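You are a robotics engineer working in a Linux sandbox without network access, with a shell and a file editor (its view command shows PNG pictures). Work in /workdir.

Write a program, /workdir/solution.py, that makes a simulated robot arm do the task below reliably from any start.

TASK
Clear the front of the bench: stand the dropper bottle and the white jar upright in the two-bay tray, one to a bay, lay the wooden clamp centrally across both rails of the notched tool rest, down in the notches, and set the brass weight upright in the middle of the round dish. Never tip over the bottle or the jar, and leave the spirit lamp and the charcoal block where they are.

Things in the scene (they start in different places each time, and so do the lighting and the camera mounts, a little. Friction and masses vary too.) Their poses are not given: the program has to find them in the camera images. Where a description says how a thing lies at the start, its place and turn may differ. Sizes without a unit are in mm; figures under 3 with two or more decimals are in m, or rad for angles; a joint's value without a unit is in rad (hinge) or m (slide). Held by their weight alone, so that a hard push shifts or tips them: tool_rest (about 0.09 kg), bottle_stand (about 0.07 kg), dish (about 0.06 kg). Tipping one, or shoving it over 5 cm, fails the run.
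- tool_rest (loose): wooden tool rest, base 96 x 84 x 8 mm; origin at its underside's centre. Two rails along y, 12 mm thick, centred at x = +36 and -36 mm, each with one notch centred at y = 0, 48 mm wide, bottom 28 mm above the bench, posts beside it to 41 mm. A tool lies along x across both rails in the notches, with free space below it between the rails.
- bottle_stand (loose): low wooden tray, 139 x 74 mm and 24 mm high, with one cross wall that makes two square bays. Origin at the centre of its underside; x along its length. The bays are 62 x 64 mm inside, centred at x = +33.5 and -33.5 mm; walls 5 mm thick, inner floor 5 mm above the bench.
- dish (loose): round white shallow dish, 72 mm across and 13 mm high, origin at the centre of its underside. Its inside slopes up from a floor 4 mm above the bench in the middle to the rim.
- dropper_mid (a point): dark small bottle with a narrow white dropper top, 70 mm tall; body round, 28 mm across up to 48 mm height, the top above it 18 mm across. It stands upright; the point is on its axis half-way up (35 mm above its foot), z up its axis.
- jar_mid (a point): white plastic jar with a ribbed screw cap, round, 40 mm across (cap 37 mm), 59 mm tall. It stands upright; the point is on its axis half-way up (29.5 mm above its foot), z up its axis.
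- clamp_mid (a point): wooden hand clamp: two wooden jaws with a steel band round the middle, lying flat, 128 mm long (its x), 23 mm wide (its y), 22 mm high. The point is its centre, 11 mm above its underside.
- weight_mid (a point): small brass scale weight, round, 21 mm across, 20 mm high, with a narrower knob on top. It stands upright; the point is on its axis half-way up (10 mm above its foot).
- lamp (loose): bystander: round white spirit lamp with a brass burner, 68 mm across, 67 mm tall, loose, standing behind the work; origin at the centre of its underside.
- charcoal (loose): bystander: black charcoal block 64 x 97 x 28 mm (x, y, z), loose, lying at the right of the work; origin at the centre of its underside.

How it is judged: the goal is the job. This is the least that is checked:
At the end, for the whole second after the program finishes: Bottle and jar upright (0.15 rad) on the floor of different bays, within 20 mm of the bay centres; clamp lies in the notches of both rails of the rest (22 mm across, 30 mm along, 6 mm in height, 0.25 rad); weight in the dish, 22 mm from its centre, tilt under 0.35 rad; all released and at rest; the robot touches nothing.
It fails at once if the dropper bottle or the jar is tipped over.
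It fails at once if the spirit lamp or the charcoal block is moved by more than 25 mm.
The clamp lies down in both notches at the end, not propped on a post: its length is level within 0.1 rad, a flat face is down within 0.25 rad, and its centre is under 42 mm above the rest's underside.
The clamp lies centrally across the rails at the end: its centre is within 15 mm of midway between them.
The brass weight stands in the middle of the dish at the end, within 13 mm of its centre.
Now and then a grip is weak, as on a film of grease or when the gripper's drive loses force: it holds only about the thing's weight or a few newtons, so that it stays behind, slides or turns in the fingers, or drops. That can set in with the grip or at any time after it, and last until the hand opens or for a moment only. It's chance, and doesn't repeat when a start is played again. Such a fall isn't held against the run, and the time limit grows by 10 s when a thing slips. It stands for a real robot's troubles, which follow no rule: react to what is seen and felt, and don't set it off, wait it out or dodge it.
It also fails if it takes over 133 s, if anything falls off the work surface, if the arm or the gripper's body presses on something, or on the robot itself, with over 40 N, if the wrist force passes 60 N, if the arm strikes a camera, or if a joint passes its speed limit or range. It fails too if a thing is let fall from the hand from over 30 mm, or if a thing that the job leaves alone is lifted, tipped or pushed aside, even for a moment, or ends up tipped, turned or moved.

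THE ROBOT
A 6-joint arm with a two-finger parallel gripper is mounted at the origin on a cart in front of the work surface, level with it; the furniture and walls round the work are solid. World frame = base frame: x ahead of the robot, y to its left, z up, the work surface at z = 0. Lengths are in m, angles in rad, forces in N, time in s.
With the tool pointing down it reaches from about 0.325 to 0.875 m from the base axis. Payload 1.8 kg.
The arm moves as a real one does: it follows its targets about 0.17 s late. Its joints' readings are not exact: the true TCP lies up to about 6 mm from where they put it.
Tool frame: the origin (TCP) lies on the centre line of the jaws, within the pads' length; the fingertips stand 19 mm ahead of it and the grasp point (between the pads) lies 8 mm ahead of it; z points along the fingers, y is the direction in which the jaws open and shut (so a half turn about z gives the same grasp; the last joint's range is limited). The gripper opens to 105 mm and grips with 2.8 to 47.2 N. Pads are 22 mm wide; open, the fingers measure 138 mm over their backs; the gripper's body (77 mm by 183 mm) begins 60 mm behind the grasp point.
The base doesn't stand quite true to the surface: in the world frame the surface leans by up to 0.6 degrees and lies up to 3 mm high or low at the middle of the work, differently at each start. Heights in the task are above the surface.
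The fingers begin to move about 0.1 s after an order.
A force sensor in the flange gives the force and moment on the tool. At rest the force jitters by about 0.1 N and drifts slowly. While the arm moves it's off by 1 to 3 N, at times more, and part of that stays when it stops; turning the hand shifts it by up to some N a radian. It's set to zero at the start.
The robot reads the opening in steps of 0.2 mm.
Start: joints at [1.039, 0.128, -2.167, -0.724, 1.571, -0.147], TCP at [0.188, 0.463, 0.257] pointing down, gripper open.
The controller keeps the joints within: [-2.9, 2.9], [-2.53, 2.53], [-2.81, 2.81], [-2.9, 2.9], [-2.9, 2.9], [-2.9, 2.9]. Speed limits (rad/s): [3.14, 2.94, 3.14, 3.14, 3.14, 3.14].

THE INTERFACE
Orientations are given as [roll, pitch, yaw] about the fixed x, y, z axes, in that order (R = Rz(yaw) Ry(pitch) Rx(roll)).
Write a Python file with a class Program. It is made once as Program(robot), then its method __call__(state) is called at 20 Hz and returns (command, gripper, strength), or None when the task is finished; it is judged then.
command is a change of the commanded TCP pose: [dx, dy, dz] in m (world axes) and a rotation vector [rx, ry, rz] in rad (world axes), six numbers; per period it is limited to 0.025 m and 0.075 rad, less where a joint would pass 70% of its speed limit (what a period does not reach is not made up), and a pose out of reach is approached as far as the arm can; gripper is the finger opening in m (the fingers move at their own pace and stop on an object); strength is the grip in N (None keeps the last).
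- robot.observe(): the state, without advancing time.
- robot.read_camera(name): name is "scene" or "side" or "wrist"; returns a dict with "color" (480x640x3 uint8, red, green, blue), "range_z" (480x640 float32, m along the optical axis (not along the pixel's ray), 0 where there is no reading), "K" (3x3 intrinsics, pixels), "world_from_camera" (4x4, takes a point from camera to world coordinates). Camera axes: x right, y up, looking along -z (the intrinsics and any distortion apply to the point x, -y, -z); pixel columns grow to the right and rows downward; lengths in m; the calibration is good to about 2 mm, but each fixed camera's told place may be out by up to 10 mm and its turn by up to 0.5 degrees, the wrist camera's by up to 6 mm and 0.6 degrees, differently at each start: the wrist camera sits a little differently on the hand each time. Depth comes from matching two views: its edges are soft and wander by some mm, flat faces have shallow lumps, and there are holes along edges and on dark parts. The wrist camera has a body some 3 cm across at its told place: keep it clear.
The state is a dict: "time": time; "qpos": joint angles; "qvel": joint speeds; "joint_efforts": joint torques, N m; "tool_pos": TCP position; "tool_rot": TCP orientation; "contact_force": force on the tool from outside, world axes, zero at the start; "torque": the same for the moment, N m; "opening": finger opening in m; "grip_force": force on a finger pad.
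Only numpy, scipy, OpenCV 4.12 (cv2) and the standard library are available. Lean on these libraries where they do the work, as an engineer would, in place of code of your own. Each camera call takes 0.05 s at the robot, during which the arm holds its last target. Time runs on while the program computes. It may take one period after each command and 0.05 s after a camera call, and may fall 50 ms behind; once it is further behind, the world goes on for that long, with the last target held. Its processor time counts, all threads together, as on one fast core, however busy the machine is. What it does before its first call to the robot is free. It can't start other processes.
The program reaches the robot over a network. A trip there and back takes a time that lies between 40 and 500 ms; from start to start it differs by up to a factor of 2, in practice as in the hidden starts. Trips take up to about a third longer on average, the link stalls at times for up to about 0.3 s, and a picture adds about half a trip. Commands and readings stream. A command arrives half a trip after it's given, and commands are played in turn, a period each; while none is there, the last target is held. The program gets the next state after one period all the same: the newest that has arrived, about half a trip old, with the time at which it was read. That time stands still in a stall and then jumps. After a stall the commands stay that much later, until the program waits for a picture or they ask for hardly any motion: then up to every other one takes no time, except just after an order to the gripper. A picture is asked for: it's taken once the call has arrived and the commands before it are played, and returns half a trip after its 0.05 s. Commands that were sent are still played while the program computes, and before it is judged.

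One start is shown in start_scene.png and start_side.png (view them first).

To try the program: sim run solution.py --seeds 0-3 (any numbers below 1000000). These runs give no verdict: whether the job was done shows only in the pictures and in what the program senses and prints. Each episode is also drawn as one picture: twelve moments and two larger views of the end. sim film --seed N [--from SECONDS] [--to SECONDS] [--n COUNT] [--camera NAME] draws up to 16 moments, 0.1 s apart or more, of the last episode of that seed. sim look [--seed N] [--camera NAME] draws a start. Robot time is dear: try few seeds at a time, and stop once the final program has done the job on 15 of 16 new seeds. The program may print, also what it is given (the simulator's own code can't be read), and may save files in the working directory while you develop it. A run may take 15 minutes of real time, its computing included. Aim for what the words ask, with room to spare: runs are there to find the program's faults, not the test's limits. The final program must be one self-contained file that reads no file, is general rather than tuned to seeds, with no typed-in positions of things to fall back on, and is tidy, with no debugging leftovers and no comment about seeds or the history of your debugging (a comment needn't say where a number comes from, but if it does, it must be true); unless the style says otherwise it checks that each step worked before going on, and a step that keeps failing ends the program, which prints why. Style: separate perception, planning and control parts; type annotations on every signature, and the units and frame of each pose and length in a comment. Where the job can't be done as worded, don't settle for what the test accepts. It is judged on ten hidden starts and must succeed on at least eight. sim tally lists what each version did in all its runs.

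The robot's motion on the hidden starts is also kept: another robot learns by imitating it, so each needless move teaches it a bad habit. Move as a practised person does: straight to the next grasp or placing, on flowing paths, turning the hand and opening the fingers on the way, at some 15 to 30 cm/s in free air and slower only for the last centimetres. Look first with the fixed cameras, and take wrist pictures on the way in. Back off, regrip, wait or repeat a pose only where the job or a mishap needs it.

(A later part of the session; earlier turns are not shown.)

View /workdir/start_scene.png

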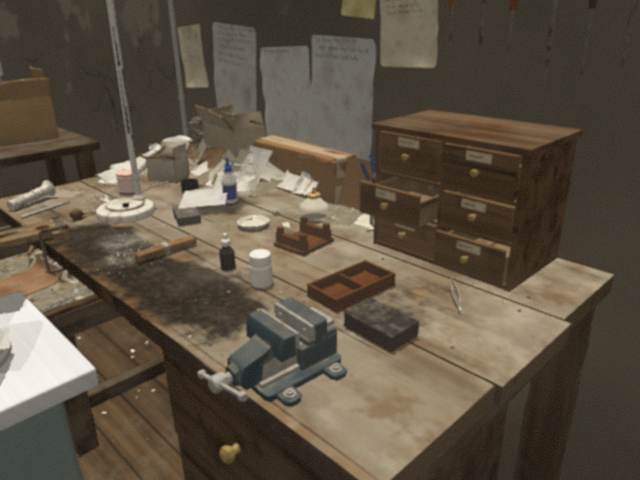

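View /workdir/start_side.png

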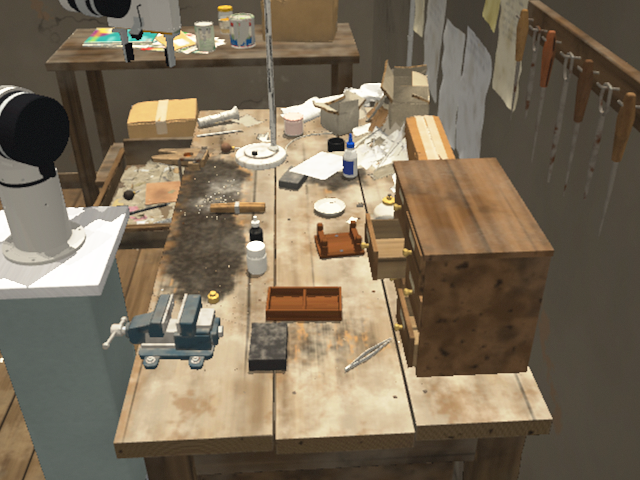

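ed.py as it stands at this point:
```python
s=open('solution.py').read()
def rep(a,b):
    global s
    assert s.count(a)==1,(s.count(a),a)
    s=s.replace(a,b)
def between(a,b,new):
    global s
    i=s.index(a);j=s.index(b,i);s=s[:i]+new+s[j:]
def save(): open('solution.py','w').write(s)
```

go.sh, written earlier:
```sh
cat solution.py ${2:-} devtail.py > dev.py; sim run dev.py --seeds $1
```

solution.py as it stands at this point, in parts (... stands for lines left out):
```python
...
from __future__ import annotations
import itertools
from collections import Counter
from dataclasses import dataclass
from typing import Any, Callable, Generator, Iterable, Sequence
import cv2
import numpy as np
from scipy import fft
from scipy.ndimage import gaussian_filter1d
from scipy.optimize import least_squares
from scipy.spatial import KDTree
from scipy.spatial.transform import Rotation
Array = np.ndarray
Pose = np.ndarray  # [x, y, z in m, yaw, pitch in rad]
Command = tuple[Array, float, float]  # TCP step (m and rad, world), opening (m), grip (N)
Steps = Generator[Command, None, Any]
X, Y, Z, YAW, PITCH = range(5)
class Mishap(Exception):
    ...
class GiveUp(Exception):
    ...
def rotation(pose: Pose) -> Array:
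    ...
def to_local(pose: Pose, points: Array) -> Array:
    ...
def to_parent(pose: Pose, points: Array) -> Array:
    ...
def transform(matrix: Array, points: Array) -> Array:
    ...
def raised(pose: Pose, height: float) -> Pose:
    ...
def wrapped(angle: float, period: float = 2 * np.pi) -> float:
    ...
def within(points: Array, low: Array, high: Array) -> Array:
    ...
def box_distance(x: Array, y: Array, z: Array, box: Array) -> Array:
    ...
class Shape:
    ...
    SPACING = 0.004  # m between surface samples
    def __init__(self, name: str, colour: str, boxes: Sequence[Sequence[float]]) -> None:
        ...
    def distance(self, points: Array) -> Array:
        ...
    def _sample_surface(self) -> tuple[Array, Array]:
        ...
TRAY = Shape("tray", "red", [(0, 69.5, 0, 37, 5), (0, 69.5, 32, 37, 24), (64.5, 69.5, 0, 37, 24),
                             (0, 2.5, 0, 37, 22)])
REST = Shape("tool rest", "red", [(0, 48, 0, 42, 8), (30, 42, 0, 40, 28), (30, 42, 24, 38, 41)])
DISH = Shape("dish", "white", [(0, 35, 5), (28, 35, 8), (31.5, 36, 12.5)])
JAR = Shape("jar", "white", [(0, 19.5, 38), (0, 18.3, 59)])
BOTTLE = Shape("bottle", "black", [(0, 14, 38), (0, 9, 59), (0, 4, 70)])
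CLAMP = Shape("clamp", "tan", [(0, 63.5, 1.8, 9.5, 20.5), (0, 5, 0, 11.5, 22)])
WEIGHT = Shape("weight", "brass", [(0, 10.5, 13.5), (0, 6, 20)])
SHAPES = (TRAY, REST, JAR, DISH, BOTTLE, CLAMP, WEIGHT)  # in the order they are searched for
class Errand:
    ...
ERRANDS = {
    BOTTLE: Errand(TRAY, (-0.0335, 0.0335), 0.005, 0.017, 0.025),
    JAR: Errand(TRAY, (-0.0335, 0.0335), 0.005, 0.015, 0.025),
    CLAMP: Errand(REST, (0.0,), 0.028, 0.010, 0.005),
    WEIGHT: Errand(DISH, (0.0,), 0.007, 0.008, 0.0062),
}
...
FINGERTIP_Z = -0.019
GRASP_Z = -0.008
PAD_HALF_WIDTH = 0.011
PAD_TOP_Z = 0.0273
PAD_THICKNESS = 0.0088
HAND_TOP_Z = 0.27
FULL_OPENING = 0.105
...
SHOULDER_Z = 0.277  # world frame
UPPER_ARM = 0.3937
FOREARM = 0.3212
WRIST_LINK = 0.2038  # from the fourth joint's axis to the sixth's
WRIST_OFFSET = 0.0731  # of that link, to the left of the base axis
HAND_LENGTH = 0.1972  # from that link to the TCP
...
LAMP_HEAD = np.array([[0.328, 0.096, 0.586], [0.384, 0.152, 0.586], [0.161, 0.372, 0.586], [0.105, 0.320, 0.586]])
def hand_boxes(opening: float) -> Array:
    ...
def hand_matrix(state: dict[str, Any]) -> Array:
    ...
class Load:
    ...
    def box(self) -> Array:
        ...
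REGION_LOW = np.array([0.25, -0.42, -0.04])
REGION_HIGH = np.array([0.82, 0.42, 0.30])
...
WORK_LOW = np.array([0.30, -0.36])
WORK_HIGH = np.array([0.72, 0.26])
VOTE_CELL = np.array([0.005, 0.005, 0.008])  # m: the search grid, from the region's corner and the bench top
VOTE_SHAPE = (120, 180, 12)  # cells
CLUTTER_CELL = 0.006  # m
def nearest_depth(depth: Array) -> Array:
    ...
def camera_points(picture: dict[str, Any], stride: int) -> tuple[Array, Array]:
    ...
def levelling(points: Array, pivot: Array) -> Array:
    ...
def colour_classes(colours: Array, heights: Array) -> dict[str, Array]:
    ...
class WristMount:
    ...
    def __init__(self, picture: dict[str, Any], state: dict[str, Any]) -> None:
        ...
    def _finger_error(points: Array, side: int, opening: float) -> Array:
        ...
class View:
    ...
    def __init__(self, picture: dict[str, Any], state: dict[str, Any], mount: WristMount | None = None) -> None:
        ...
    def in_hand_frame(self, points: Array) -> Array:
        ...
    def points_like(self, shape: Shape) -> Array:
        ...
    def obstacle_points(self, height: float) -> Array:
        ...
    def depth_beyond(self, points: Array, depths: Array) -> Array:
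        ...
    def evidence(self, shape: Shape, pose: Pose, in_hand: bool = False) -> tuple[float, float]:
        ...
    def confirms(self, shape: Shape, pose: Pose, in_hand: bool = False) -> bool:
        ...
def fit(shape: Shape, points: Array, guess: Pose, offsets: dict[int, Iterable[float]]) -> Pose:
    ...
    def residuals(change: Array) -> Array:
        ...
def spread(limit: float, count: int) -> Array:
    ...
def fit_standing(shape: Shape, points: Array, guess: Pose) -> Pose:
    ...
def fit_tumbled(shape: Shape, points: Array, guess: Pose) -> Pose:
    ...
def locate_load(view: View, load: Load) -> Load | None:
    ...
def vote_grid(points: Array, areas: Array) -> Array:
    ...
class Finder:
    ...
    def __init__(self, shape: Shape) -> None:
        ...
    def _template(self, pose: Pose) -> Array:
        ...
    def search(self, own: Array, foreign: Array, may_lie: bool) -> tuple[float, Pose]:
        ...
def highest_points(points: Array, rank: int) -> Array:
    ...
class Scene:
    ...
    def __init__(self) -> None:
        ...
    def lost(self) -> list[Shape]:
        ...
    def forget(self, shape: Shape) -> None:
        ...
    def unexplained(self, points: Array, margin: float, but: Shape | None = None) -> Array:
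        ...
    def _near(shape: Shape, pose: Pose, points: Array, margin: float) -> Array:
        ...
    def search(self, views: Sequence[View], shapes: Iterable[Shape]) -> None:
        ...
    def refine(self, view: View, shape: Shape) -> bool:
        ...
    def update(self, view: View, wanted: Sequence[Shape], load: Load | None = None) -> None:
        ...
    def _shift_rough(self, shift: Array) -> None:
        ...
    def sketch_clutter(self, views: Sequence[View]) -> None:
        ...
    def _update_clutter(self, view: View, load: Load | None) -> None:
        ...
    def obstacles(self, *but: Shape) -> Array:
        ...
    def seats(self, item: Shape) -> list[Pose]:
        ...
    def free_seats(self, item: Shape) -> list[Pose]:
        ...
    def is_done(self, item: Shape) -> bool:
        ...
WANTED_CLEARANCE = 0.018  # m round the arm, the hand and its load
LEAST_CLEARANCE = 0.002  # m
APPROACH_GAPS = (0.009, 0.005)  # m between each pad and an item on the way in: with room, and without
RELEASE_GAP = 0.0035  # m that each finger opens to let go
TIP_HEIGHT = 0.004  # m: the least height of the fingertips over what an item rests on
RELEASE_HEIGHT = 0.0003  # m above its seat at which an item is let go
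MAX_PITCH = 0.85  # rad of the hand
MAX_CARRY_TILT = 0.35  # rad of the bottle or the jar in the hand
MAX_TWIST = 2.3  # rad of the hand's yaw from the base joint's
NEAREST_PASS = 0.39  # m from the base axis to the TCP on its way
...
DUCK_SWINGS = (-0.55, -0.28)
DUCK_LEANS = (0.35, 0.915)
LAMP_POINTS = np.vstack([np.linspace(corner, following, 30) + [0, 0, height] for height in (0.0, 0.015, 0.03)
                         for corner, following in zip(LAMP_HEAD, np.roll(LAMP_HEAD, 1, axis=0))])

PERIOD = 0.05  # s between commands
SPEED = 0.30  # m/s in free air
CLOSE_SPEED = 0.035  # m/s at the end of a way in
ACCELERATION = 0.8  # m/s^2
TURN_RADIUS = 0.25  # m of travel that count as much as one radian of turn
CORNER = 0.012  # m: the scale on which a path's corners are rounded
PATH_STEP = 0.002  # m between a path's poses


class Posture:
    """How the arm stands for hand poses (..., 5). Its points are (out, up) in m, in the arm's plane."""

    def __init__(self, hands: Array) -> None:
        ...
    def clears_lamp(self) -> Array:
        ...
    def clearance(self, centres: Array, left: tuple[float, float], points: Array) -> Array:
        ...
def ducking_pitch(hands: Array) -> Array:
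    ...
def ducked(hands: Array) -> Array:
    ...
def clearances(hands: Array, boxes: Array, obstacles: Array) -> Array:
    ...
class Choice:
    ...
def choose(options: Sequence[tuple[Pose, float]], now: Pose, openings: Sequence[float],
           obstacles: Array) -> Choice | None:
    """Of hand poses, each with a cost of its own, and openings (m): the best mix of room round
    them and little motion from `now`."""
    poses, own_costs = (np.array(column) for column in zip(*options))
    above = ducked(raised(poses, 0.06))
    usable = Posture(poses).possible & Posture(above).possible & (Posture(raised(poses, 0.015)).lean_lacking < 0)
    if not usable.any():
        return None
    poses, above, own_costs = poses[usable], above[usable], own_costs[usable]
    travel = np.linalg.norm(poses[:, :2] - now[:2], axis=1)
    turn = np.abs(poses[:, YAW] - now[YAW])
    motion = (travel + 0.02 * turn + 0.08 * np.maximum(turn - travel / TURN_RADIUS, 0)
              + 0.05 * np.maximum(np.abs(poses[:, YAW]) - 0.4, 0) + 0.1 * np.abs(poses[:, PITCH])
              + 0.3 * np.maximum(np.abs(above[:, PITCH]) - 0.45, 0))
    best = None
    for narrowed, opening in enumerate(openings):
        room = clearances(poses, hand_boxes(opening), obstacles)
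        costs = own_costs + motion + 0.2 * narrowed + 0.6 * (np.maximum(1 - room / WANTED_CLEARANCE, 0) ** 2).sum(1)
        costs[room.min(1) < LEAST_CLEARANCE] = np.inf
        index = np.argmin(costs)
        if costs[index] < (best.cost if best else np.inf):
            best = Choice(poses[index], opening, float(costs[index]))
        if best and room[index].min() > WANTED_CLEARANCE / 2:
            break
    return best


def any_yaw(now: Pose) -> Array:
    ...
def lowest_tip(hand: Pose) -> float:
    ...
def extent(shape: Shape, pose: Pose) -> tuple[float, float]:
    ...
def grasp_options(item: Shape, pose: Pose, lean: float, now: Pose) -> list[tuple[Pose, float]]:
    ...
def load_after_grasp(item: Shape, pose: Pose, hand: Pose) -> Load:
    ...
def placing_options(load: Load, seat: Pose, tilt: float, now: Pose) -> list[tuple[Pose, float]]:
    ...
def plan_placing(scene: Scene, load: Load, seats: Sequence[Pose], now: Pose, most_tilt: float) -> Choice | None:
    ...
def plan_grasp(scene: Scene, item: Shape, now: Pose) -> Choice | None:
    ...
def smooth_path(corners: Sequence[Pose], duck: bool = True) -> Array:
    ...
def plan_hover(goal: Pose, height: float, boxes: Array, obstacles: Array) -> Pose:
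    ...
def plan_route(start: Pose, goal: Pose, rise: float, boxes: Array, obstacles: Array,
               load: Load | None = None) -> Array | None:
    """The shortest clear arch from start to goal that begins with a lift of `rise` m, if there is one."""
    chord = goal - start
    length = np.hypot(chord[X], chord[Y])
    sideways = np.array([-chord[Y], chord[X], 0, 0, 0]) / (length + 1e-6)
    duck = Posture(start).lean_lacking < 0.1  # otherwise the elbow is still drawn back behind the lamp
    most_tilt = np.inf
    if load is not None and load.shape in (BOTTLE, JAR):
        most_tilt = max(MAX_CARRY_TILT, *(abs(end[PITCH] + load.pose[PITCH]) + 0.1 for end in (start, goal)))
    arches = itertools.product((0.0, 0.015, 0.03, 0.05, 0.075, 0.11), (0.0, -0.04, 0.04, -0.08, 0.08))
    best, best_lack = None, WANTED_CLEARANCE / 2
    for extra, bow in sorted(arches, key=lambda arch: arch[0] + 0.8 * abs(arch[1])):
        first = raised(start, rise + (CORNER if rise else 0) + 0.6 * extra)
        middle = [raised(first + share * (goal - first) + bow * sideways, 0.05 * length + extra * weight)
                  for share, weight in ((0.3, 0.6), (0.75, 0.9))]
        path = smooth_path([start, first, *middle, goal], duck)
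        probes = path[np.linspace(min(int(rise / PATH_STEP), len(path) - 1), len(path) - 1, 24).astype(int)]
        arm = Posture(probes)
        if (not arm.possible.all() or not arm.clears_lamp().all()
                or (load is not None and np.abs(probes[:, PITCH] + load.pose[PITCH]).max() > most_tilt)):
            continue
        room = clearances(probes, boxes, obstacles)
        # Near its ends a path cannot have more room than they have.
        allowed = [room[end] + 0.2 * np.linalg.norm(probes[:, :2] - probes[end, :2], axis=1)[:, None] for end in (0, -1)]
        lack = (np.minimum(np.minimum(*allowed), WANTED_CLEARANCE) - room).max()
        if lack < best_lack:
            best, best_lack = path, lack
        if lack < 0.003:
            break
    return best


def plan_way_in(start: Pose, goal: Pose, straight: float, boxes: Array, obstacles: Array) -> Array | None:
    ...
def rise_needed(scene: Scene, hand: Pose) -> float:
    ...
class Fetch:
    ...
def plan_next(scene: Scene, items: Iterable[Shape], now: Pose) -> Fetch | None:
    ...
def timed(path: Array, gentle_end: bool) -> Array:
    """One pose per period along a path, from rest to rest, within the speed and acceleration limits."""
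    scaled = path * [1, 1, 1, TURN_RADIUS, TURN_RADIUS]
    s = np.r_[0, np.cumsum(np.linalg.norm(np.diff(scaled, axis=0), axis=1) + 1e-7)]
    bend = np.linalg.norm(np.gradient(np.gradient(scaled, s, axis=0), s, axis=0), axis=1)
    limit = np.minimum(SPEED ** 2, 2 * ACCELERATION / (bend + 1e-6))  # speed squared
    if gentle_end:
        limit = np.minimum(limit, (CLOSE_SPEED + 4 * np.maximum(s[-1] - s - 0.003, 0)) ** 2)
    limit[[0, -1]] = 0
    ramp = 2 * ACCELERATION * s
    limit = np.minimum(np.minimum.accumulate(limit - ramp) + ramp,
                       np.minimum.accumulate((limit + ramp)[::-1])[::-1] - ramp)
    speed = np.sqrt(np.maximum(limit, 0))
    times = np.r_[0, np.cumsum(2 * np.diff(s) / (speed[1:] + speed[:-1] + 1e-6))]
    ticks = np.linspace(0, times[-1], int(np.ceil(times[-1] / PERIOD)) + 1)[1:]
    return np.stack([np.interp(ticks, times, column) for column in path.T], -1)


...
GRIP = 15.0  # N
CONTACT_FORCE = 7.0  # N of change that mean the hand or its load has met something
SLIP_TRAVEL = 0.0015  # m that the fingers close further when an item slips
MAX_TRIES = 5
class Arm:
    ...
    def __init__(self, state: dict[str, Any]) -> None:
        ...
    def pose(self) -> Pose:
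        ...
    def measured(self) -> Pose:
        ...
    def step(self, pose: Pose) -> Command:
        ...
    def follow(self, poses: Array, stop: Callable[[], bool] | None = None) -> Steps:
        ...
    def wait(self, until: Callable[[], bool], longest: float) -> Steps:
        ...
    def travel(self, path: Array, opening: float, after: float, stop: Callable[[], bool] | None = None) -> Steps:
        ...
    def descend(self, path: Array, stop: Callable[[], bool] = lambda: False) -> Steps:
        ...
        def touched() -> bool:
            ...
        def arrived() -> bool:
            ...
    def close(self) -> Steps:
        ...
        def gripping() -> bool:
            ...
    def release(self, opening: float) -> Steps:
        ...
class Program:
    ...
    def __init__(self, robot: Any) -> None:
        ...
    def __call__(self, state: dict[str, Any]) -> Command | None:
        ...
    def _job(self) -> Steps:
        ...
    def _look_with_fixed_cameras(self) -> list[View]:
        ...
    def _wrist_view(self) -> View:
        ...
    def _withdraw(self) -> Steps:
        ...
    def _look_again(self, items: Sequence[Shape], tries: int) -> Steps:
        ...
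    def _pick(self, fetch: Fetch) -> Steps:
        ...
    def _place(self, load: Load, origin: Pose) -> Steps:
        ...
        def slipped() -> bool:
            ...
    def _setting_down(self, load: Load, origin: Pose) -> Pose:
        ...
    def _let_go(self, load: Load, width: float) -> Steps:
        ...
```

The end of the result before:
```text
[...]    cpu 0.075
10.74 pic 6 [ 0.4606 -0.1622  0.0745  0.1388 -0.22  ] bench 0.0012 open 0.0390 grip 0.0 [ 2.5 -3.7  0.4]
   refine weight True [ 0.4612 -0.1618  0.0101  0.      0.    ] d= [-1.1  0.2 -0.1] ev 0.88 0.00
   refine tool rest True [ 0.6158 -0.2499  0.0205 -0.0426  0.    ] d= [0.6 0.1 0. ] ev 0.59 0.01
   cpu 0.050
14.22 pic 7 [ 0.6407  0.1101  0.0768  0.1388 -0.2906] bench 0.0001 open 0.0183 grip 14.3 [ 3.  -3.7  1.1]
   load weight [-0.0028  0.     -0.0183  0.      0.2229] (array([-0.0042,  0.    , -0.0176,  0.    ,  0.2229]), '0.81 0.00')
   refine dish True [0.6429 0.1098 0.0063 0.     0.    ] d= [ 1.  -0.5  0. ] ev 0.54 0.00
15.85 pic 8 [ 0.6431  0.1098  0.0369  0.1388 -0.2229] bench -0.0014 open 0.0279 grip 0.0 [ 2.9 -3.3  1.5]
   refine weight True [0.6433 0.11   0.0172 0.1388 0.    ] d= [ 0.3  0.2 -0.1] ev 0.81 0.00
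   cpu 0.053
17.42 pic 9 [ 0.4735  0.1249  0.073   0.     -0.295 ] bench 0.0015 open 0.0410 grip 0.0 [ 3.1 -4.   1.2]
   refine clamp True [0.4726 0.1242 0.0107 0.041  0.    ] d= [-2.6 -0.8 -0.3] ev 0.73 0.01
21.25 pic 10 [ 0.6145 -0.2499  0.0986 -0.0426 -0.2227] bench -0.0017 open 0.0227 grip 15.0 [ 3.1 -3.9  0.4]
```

```bash
cd /workdir; cat > p14.py <<'E'
from ed import *
rep("0.02 * turn + 0.08 * np.maximum","0.02 * turn + 0.25 * np.maximum")
rep("first = raised(start, rise + (CORNER if rise else 0) + 0.6 * extra)","first = raised(start, (rise + CORNER + 0.6 * extra) if rise else 0.6 * extra * duck)")
rep("    bend = np.linalg.norm(np.gradient(np.gradient(scaled, s, axis=0), s, axis=0), axis=1)","    bend = np.linalg.norm(np.gradient(np.gradient(path[:, :3], s, axis=0), s, axis=0), axis=1)")
rep("CORNER = 0.012","CORNER = 0.014")
save()
E
python3 p14.py; cat > slipbase.py <<'E'

# ---- test harness: fakes slips by overriding the gripper order ----
_Q=Program
class Program(_Q):
    def __init__(s,r): super().__init__(r); s.seen=set(); s.cur=None; s.n=0
    def _place(s,load,origin):
        if load.shape.name not in s.seen and load.shape.name in WHO: s.seen.add(load.shape.name); s.cur=[s.arm.pose[2],s.arm.state['opening'],0,len(_LOG['pics'])]
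        yield from super()._place(load,origin)
    def __call__(s,state):
        r=super().__call__(state)
        if s.cur and r:
            z=s.arm.pose[2]
            if len(_LOG['pics'])>s.cur[3] and not s.cur[2]: s.cur[2]=z
            if (MODE=='lift' and z>s.cur[0]+H) or (MODE=='down' and s.cur[2] and z<s.cur[2]-H):
                s.n=N; s.w=s.cur[1]+0.004; s.cur=None; _say('FAKE SLIP %.2f'%state['time'])
        if s.n and r: s.n-=1; r=(r[0],max(s.w,r[1]),r[2])
        return r
E
mk(){ (echo "MODE,H,N,WHO='$2',$3,$4,'$5'"; cat slipbase.py) > $1.py; }; mk sa lift 0.0003 10 "bottle jar clamp weight"; mk sb lift 0.028 6 "bottle jar clamp weight"; mk sc down 0.024 6 "bottle jar clamp weight"
mv runs/* old/; for x in sa:12 sb:13 sc:14; do bash go.sh ${x#*:} ${x%:*}.py | grep -v "1 run"; done
```

```text
seed 12: ran (34.01 s, 0.69 s of it while the program computed)
  peaks (forces smoothed over 0.04 s; joint_speed as a share of its limit): {'wrist_N': 15.87, 'joint_speed': 0.65}
  printed:
    7.4 s, moving the jar: it slipped out of the fingers.
    12.0 s, moving the bottle: it slipped out of the fingers.
    17.7 s, moving the jar: it is not yet properly in the tray.
    22.5 s, moving the jar: it is not yet properly in the tray.
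    27.1 s, moving the jar: it is not yet properly in the tray.
    31.9 s, moving the jar: it is not yet properly in the tray.
    Stopping, the job is not done: moving the jar failed 5 times, last because it is not yet properly in the tray.
    /workdir/runs/r15620175.pkl
    bottle [-147.1  115.5   -5.6]; jar [1.7 0.9 4. ]; clamp [-146.1  -65.6  -28.1]; weight [-240.2 -103.9   -7. ]; 
seed 12 drawn, picture: /workdir/pics/film_36_12.png
seed 13: ran (43.57 s, 1.13 s of it while the program computed)
  peaks (forces smoothed over 0.04 s; joint_speed as a share of its limit): {'wrist_N': 3.83, 'joint_speed': 0.6}
  printed:
    6.3 s, moving the jar: it slipped out of the fingers.
    10.2 s, moving the weight: it slipped out of the fingers.
    21.0 s, moving the bottle: it slipped out of the fingers.
    31.1 s, moving the clamp: it slipped out of the fingers.
    38.0 s, finding a way to move the bottle: there is no room for the hand.
    39.1 s, finding a way to move the bottle: there is no room for the hand.
    40.6 s, finding a way to move the bottle: there is no room for the hand.
    41.8 s, finding a way to move the bottle: there is no room for the hand.
    42.1 s, finding a way to move the bottle: there is no room for the hand.
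    Stopping, the job is not done: finding a way to move the bottle failed 5 times, last because there is no room for the hand.
    /workdir/runs/r15703724.pkl
    bottle [ -74.3 -419.8  -21.4]; jar [-1.1  0.7  1.4]; clamp [-3.   0.3 -1.5]; weight [0.6 3.1 0.1]; 
seed 13 drawn, picture: /workdir/pics/film_37_13.png
seed 14: ran (36.31 s, 0.38 s of it while the program computed)
  peaks (forces smoothed over 0.04 s; joint_speed as a share of its limit): {'wrist_N': 36.0, 'joint_speed': 0.59}
  printed:
    26.5 s, moving the clamp: it slipped out of the fingers.
    28.1 s, finding a way to move the clamp: not found: clamp.
    30.4 s, finding a way to move the clamp: not found: clamp.
    32.3 s, finding a way to move the clamp: not found: clamp.
    34.0 s, finding a way to move the clamp: not found: clamp.
    34.9 s, finding a way to move the clamp: not found: clamp.
    Stopping, the job is not done: finding a way to move the clamp failed 5 times, last because not found: clamp.
    /workdir/runs/r15790259.pkl
    bottle [ 1.5  0.4 -0.1]; jar [-4.3 -1.3  1.3]; weight [0.5 0.5 0.1]; 
seed 14 drawn, picture: /workdir/pics/film_38_14.png
```

```bash
cd /workdir; sed -n 1,60p runs/r15620175.txt; echo; grep -n -A14 "FAKE" runs/r15703724.txt | sed -n 30,80p; grep -A4 "bottle" runs/r15703724.txt | tail -12; echo; grep -A12 FAKE runs/r15790259.txt
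```

View /workdir/pics/film_36_12.png

View /workdir/pics/film_37_13.png

```text
   cpu 0.188
4.71 pic 3 [ 0.4225 -0.1925  0.101  -0.3848  0.    ] bench -0.0010 open 0.0870 grip 0.0 [ 1.2  2.1 -0. ]
   refine jar True [ 0.4289 -0.1936  0.0297  0.      0.    ] d= [ 6.4 -1.1  0.2] ev 0.81 0.00
   refine weight True [ 0.3955 -0.1437  0.01    0.      0.    ] d= [-2.  -1.2 -0. ] ev 0.75 0.00
   cpu 0.042
FAKE SLIP 6.16
7.38 pic 4 [ 0.5656 -0.1922  0.0954 -0.3848 -0.0036] bench -0.0016 open 0.0004 grip 0.0 [1.8 1.9 0.4]
   refine tray False [ 0.5847 -0.1587  0.012   1.4399  0.    ] d= [0. 0. 0.] ev 0.18 0.28
   refine jar False [ 0.4425 -0.1775  0.0195  0.7854  1.5708] d= [0. 0. 0.] ev 0.04 0.01
   cpu 0.096
9.08 pic 5 [ 0.4381 -0.008   0.1129 -0.3848 -0.3638] bench -0.0015 open 0.0460 grip 0.0 [ 1.8  2.1 -0. ]
   refine bottle True [ 0.4402 -0.0105  0.0346  0.      0.    ] d= [ 0.5 -1.9 -0.4] ev 0.67 0.00
   refine dish True [ 0.6357 -0.0398  0.0063  0.      0.    ] d= [ 1.  -6.1  0. ] ev 0.71 0.00
   refine clamp True [0.4836 0.0607 0.0109 2.9405 0.    ] d= [ 3.9 -5.6 -0.1] ev 0.59 0.00
   refine jar True [ 0.4288 -0.1928  0.0296  0.      0.    ] d= [1.3 4.7 0.1] ev 0.63 0.00
   cpu 0.077
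FAKE SLIP 10.78
11.99 pic 6 [ 0.5168 -0.111   0.1097 -0.3848 -0.3034] bench -0.0014 open 0.0004 grip 0.0 [ 2.4  0.3 -0. ]
   refine tray False [ 0.5847 -0.1587  0.012   1.4399  0.    ] d= [0. 0. 0.] ev 0.19 0.19
   cpu 0.072
13.33 pic 7 [ 0.4288 -0.1928  0.0998 -0.3848  0.    ] bench -0.0011 open 0.0571 grip 0.0 [ 0.9  2.4 -0.2]
   refine jar True [ 0.4294 -0.193   0.0297  0.      0.    ] d= [ 0.6 -0.2  0.1] ev 0.80 0.00
   refine bottle True [ 0.442  -0.01    0.0344  0.      0.    ] d= [-0.5 -2.5 -0.6] ev 0.68 0.00
   cpu 0.050
16.31 pic 8 [ 0.5804 -0.1919  0.0922 -0.3848 -0.0026] bench -0.0017 open 0.0392 grip 15.0 [ 1.   1.6 -0.2]
   load jar [-0.0001  0.     -0.0158  0.      0.0026] (array([ 0.    ,  0.    , -0.0158,  0.    ,  0.0026]), '0.82 0.00')
   refine tray False [ 0.5847 -0.1587  0.012   1.4399  0.    ] d= [0. 0. 0.] ev 0.10 0.26
17.68 pic 9 [ 0.5803 -0.1918  0.0509 -0.3848 -0.0026] bench -0.0019 open 0.0460 grip 0.0 [0.9 1.9 0.1]
   refine jar True [ 0.5824 -0.1922  0.0385 -0.3848  0.    ] d= [ 2.1 -0.3  3.7] ev 0.85 0.01
   cpu 0.081
18.62 pic 10 [ 0.5824 -0.1922  0.1089 -0.3848  0.    ] bench -0.0018 open 0.0569 grip 0.0 [0.7 1.6 0.5]
   refine jar True [ 0.5825 -0.1921  0.0384 -0.3848  0.    ] d= [ 0.1  0.1 -0.1] ev 0.84 0.03
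21.14 pic 11 [ 0.5797 -0.1916  0.0928 -0.3848 -0.1233] bench -0.0017 open 0.0392 grip 15.0 [ 0.3  1.9 -0.7]
   load jar [-0.0015  0.     -0.017   0.      0.1233] (array([-0.0018,  0.    , -0.017 ,  0.    ,  0.1233]), '0.81 0.01')
   refine tray False [ 0.5847 -0.1587  0.012   1.4399  0.    ] d= [0. 0. 0.] ev 0.08 0.19
22.48 pic 12 [ 0.58   -0.1918  0.052  -0.3848 -0.1233] bench -0.0018 open 0.0462 grip 0.0 [ 1.   2.2 -0.1]
   refine jar True [ 0.582  -0.1921  0.0386 -0.3848  0.    ] d= [ 1.7 -0.2  3.8] ev 0.84 0.03
   cpu 0.079
23.43 pic 13 [ 0.5811 -0.1917  0.1101 -0.3848 -0.12  ] bench -0.0017 open 0.0569 grip 0.0 [0.7 2.3 0.5]
   refine jar True [ 0.5818 -0.1918  0.0385 -0.3848  0.    ] d= [-0.2  0.3 -0.1] ev 0.82 0.03
   cpu 0.042
25.82 pic 14 [ 0.5796 -0.1916  0.0928 -0.3848 -0.1227] bench -0.0017 open 0.0392 grip 15.0 [ 0.6  2.2 -0.6]
   load jar [-0.0013  0.     -0.017   0.      0.1227] (array([-0.001 ,  0.    , -0.0171,  0.    ,  0.1227]), '0.84 0.00')
   refine tray False [ 0.5847 -0.1587  0.012   1.4399  0.    ] d= [0. 0. 0.] ev 0.07 0.18
27.12 pic 15 [ 0.5793 -0.1915  0.052  -0.3848 -0.1227] bench -0.0018 open 0.0460 grip 0.0 [0.9 2.4 0.2]
   refine jar True [ 0.5813 -0.192   0.0385 -0.3848  0.    ] d= [ 1.  -0.2  3.7] ev 0.84 0.03
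   cpu 0.086
28.08 pic 16 [ 0.5805 -0.1917  0.1101 -0.3848 -0.12  ] bench -0.0017 open 0.0569 grip 0.0 [0.8 1.8 0.5]
   refine jar True [ 0.5813 -0.1919  0.0385 -0.3848  0.    ] d= [-0.   0.1 -0.1] ev 0.84 0.01
30.51 pic 17 [ 0.5795 -0.1916  0.0928 -0.3848 -0.1227] bench -0.0017 open 0.0392 grip 15.0 [ 0.9  2.1 -0.4]
   load jar [-0.0012  0.     -0.017   0.      0.1227] (array([-0.0011,  0.    , -0.0171,  0.    ,  0.1227]), '0.82 0.00')
   refine tray False [ 0.5847 -0.1587  0.012   1.4399  0.    ] d= [0. 0. 0.] ev 0.06 0.16
   cpu 0.041
31.92 pic 18 [ 0.5794 -0.1915  0.0521 -0.3848 -0.1227] bench -0.0018 open 0.0462 grip 0.0 [0.8 1.6 0.5]
   refine jar True [ 0.582  -0.1909  0.0385 -0.3848  0.    ] d= [1.7 0.9 3.7] ev 0.80 0.03

40-   cpu 0.107
41-22.21 pic 12 [ 0.4326  0.0249  0.0771 -0.3186 -0.2383] bench -0.0004 open 0.0390 grip 0.0 [ 2.6  3.2 -0.5]
42-   refine weight True [0.4333 0.0234 0.0101 4.7124 0.    ] d= [-1. -1. -0.] ev 0.81 0.00
43-25.39 pic 13 [ 0.6352 -0.0503  0.0791 -0.3186 -0.3036] bench -0.0039 open 0.0165 grip 14.3 [ 2.5  2.8 -1.3]
44-   load weight [-0.0026  0.     -0.0182  0.      0.2229] (array([-0.0049,  0.    , -0.02  ,  0.    ,  0.2229]), '0.75 0.00')
45-   refine dish True [ 0.6355 -0.0506  0.0063  0.      0.    ] d= [-1.1  0.1  0. ] ev 0.60 0.00
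46-26.73 pic 14 [ 0.6358 -0.0507  0.0381 -0.3186 -0.2229] bench -0.0041 open 0.0279 grip 0.0 [ 2.7  3.3 -0.1]
47-   refine weight True [ 0.6361 -0.0476  0.0171 -0.3186  0.    ] d= [ 0.6  3.1 -0.2] ev 0.81 0.00
48-   cpu 0.058
49-28.63 pic 15 [ 0.4456 -0.1968  0.077   0.2677 -0.12  ] bench -0.0016 open 0.0410 grip 0.0 [1.4 2.  0.1]
50-   refine clamp True [ 0.436  -0.1989  0.0103  0.2628  0.    ] d= [-0.9  0.3 -0.1] ev 0.74 0.02
51:FAKE SLIP 30.18
52-31.10 pic 16 [ 0.5968 -0.1927  0.1016 -0.042  -0.1227] bench -0.0036 open 0.0004 grip 0.0 [3.6 2.8 0.6]
53-   refine tool rest True [ 0.6094 -0.1902  0.0205 -0.0772  0.    ] d= [-0.2  1.1  0. ] ev 0.77 0.01
54-   cpu 0.095
55-33.01 pic 19 [ 0.4375 -0.1925  0.0721  0.1309  0.    ] bench -0.0017 open 0.0410 grip 0.0 [2.3 2.7 0.1]
56-   refine clamp True [ 0.4394 -0.1975  0.0105  0.1708  0.    ] d= [ 1.9 -5.  -0.5] ev 0.75 0.01
57-35.72 pic 20 [ 0.6098 -0.1902  0.0963 -0.0772 -0.0025] bench -0.0044 open 0.0229 grip 15.0 [2.6 2.  0.1]
58-   load clamp [-0.0004  0.     -0.0144  0.      0.0025] (array([-0.0012,  0.    , -0.0143,  0.    ,  0.0025]), '0.71 0.01')
59-   refine tool rest True [ 0.6097 -0.1906  0.0205 -0.0795  0.    ] d= [ 0.4 -0.4  0. ] ev 0.42 0.01
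60-36.99 pic 21 [ 0.6109 -0.1907  0.0537 -0.0795 -0.0025] bench -0.0045 open 0.0299 grip 0.0 [2.5 2.9 0.3]
61-   refine clamp True [ 0.6068 -0.1903  0.0375 -0.0854  0.    ] d= [-3.   0.3 -1.8] ev 0.48 0.02
62-   cpu 0.054
63-38.05 pic 22 [ 0.6109 -0.1907  0.16    0.     -0.0693] bench -0.0045 open 0.1047 grip 0.0 [2.5 3.1 0. ]
64-   refine bottle False [ 0.5042 -0.3285  0.035   0.      0.    ] d= [0. 0. 0.] ev 0.00 0.00
65-   cpu 0.073
   cpu 0.073
39.14 pic 23 [ 0.51   -0.19    0.1585  0.     -0.047 ] bench -0.0030 open 0.1049 grip 0.0 [ 2.2  2.6 -0.1]
   refine bottle True [ 0.5094 -0.3318  0.0186  3.0881  1.464 ] d= [  5.3  -3.3 -16.4] ev 0.80 0.04
   cpu 0.061
40.61 pic 24 [ 0.51   -0.05    0.159   0.     -0.5699] bench -0.0020 open 0.1049 grip 0.0 [ 0.5  2.7 -1.4]
   refine bottle False [ 0.5094 -0.3318  0.0186  3.0881  1.464 ] d= [0. 0. 0.] ev 0.00 0.00
   cpu 0.042
41.81 pic 25 [ 0.51    0.09    0.1598  0.     -0.6077] bench -0.0018 open 0.1049 grip 0.0 [-0.   2.6 -1.1]
   refine bottle False [ 0.5094 -0.3318  0.0186  3.0881  1.464 ] d= [0. 0. 0.] ev 0.00 0.00
   cpu 0.044
42.12 pic 26 [ 0.51    0.09    0.16    0.     -0.6077] bench -0.0018 open 0.1049 grip 0.0 [ 0.2  2.7 -0.9]
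   refine bottle False [ 0.5094 -0.3318  0.0186  3.0881  1.464 ] d= [0. 0. 0.] ev 0.00 0.00

FAKE SLIP 7.14
8.13 pic 5 [ 0.5819 -0.2336  0.051   0.1388 -0.0032] bench -0.0038 open 0.0460 grip 0.0 [-0.5  1.2  0.2]
   refine jar True [ 0.577  -0.2345  0.0358  0.1388  0.    ] d= [-4.4 -0.8  1. ] ev 0.85 0.03
   cpu 0.065
9.82 pic 6 [ 0.388  -0.1862  0.0752  0.1388 -0.22  ] bench -0.0022 open 0.0390 grip 0.0 [-0.1  0.7 -0.5]
   refine weight True [ 0.3897 -0.1855  0.0099  0.      0.    ] d= [-0.1  0.5  0.2] ev 0.75 0.00
13.00 pic 7 [ 0.6502 -0.0631  0.0777 -0.123  -0.2868] bench -0.0040 open 0.0181 grip 12.4 [ 0.2  0.9 -0.7]
   load weight [-0.0027  0.     -0.0184  0.      0.2225] (array([-0.0028,  0.    , -0.018 ,  0.    ,  0.2225]), '0.75 0.00')
   refine dish True [ 0.6504 -0.0647  0.0063  0.      0.    ] d= [-1.3 -1.4  0. ] ev 0.57 0.00
FAKE SLIP 13.30
14.32 pic 8 [ 0.6491 -0.0646  0.0356 -0.123  -0.2225] bench -0.0041 open 0.0277 grip 0.0 [ 0.3  0.9 -0.2]
   refine weight True [ 0.6508 -0.0643  0.0171 -0.123   0.    ] d= [ 0.5  0.5 -0.2] ev 0.69 0.00
   cpu 0.046
16.02 pic 9 [ 0.4214  0.0605  0.112  -0.123  -0.3358] bench -0.0032 open 0.0460 grip 0.0 [-0.2  1.2  0.2]
   refine bottle True [0.4265 0.0595 0.0344 0.     0.    ] d= [ 3.3 -0.8 -0.6] ev 0.67 0.00
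   refine tool rest True [0.6003 0.0854 0.0205 0.1395 0.    ] d= [2.1 0.1 0. ] ev 0.62 0.01
19.56 pic 10 [ 0.5131 -0.2389  0.0929 -0.123  -0.2215] bench -0.0030 open 0.0275 grip 15.0 [-0.4  0.3 -0.5]
   load bottle [-0.001   0.     -0.0119  0.      0.2215] (array([-0.0012,  0.    , -0.0116,  0.    ,  0.2215]), '0.61 0.00')
   refine tray True [ 0.5479 -0.2358  0.012   0.0797  0.    ] d= [-0.2  0.5  0. ] ev 0.51 0.00
FAKE SLIP 19.86
20.83 pic 11 [ 0.5132 -0.2383  0.0519 -0.123  -0.2215] bench -0.0030 open 0.0348 grip 0.0 [-0.2  0.9 -0.4]
   refine bottle True [ 0.516  -0.2381  0.0399 -0.123   0.    ] d= [ 1.5  0.4 -0.4] ev 0.61 0.00
22.48 pic 12 [ 0.477  -0.0291  0.0762 -0.2257 -0.32  ] bench -0.0031 open 0.0410 grip 0.0 [ 0.   1.2 -0.3]
   refine clamp True [ 0.4766 -0.0295  0.0106  2.9215  0.    ] d= [-2.9  0.2 -0. ] ev 0.73 0.01
25.32 pic 13 [ 0.598   0.0851  0.1276  0.1395 -0.523 ] bench -0.0044 open 0.0229 grip 15.0 [ 0.8  0.6 -0.8]
   load clamp [-0.0032  0.     -0.0168  0.      0.3228] (array([-0.0029,  0.    , -0.0168,  0.    ,  0.3228]), '0.65 0.01')
   refine tool rest False [0.6003 0.0854 0.0205 0.1395 0.    ] d= [0. 0. 0.] ev 0.13 0.02
FAKE SLIP 25.55
26.47 pic 14 [ 0.5977  0.0851  0.057   0.1395 -0.324 ] bench -0.0045 open 0.0004 grip 16.9 [-8.5 -0.1 32.6]
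   refine tool rest True [0.5998 0.0842 0.0205 0.138  0.    ] d= [-0.4 -1.2  0. ] ev 0.33 0.01
28.08 pic 17 [ 0.5977  0.0851  0.16    0.     -0.6419] bench -0.0045 open 0.1049 grip 0.0 [ 0.8  0.6 -0.3]
   cpu 0.044
30.45 pic 20 [ 0.51   -0.19    0.1587  0.     -0.047 ] bench -0.0032 open 0.1049 grip 0.0 [-0.6  0.1  0. ]
32.29 pic 23 [ 0.51   -0.05    0.16    0.     -0.5699] bench -0.0032 open 0.1049 grip 0.0 [ 0.9  1.4 -0.1]
33.98 pic 26 [ 0.51    0.09    0.1606  0.     -0.6077] bench -0.0039 open 0.1049 grip 0.0 [ 0.4  0.8 -0.2]
   cpu 0.042
34.87 pic 29 [ 0.51    0.09    0.1601  0.     -0.6077] bench -0.0040 open 0.1049 grip 0.0 [ 0.4  0.5 -0.1]
```

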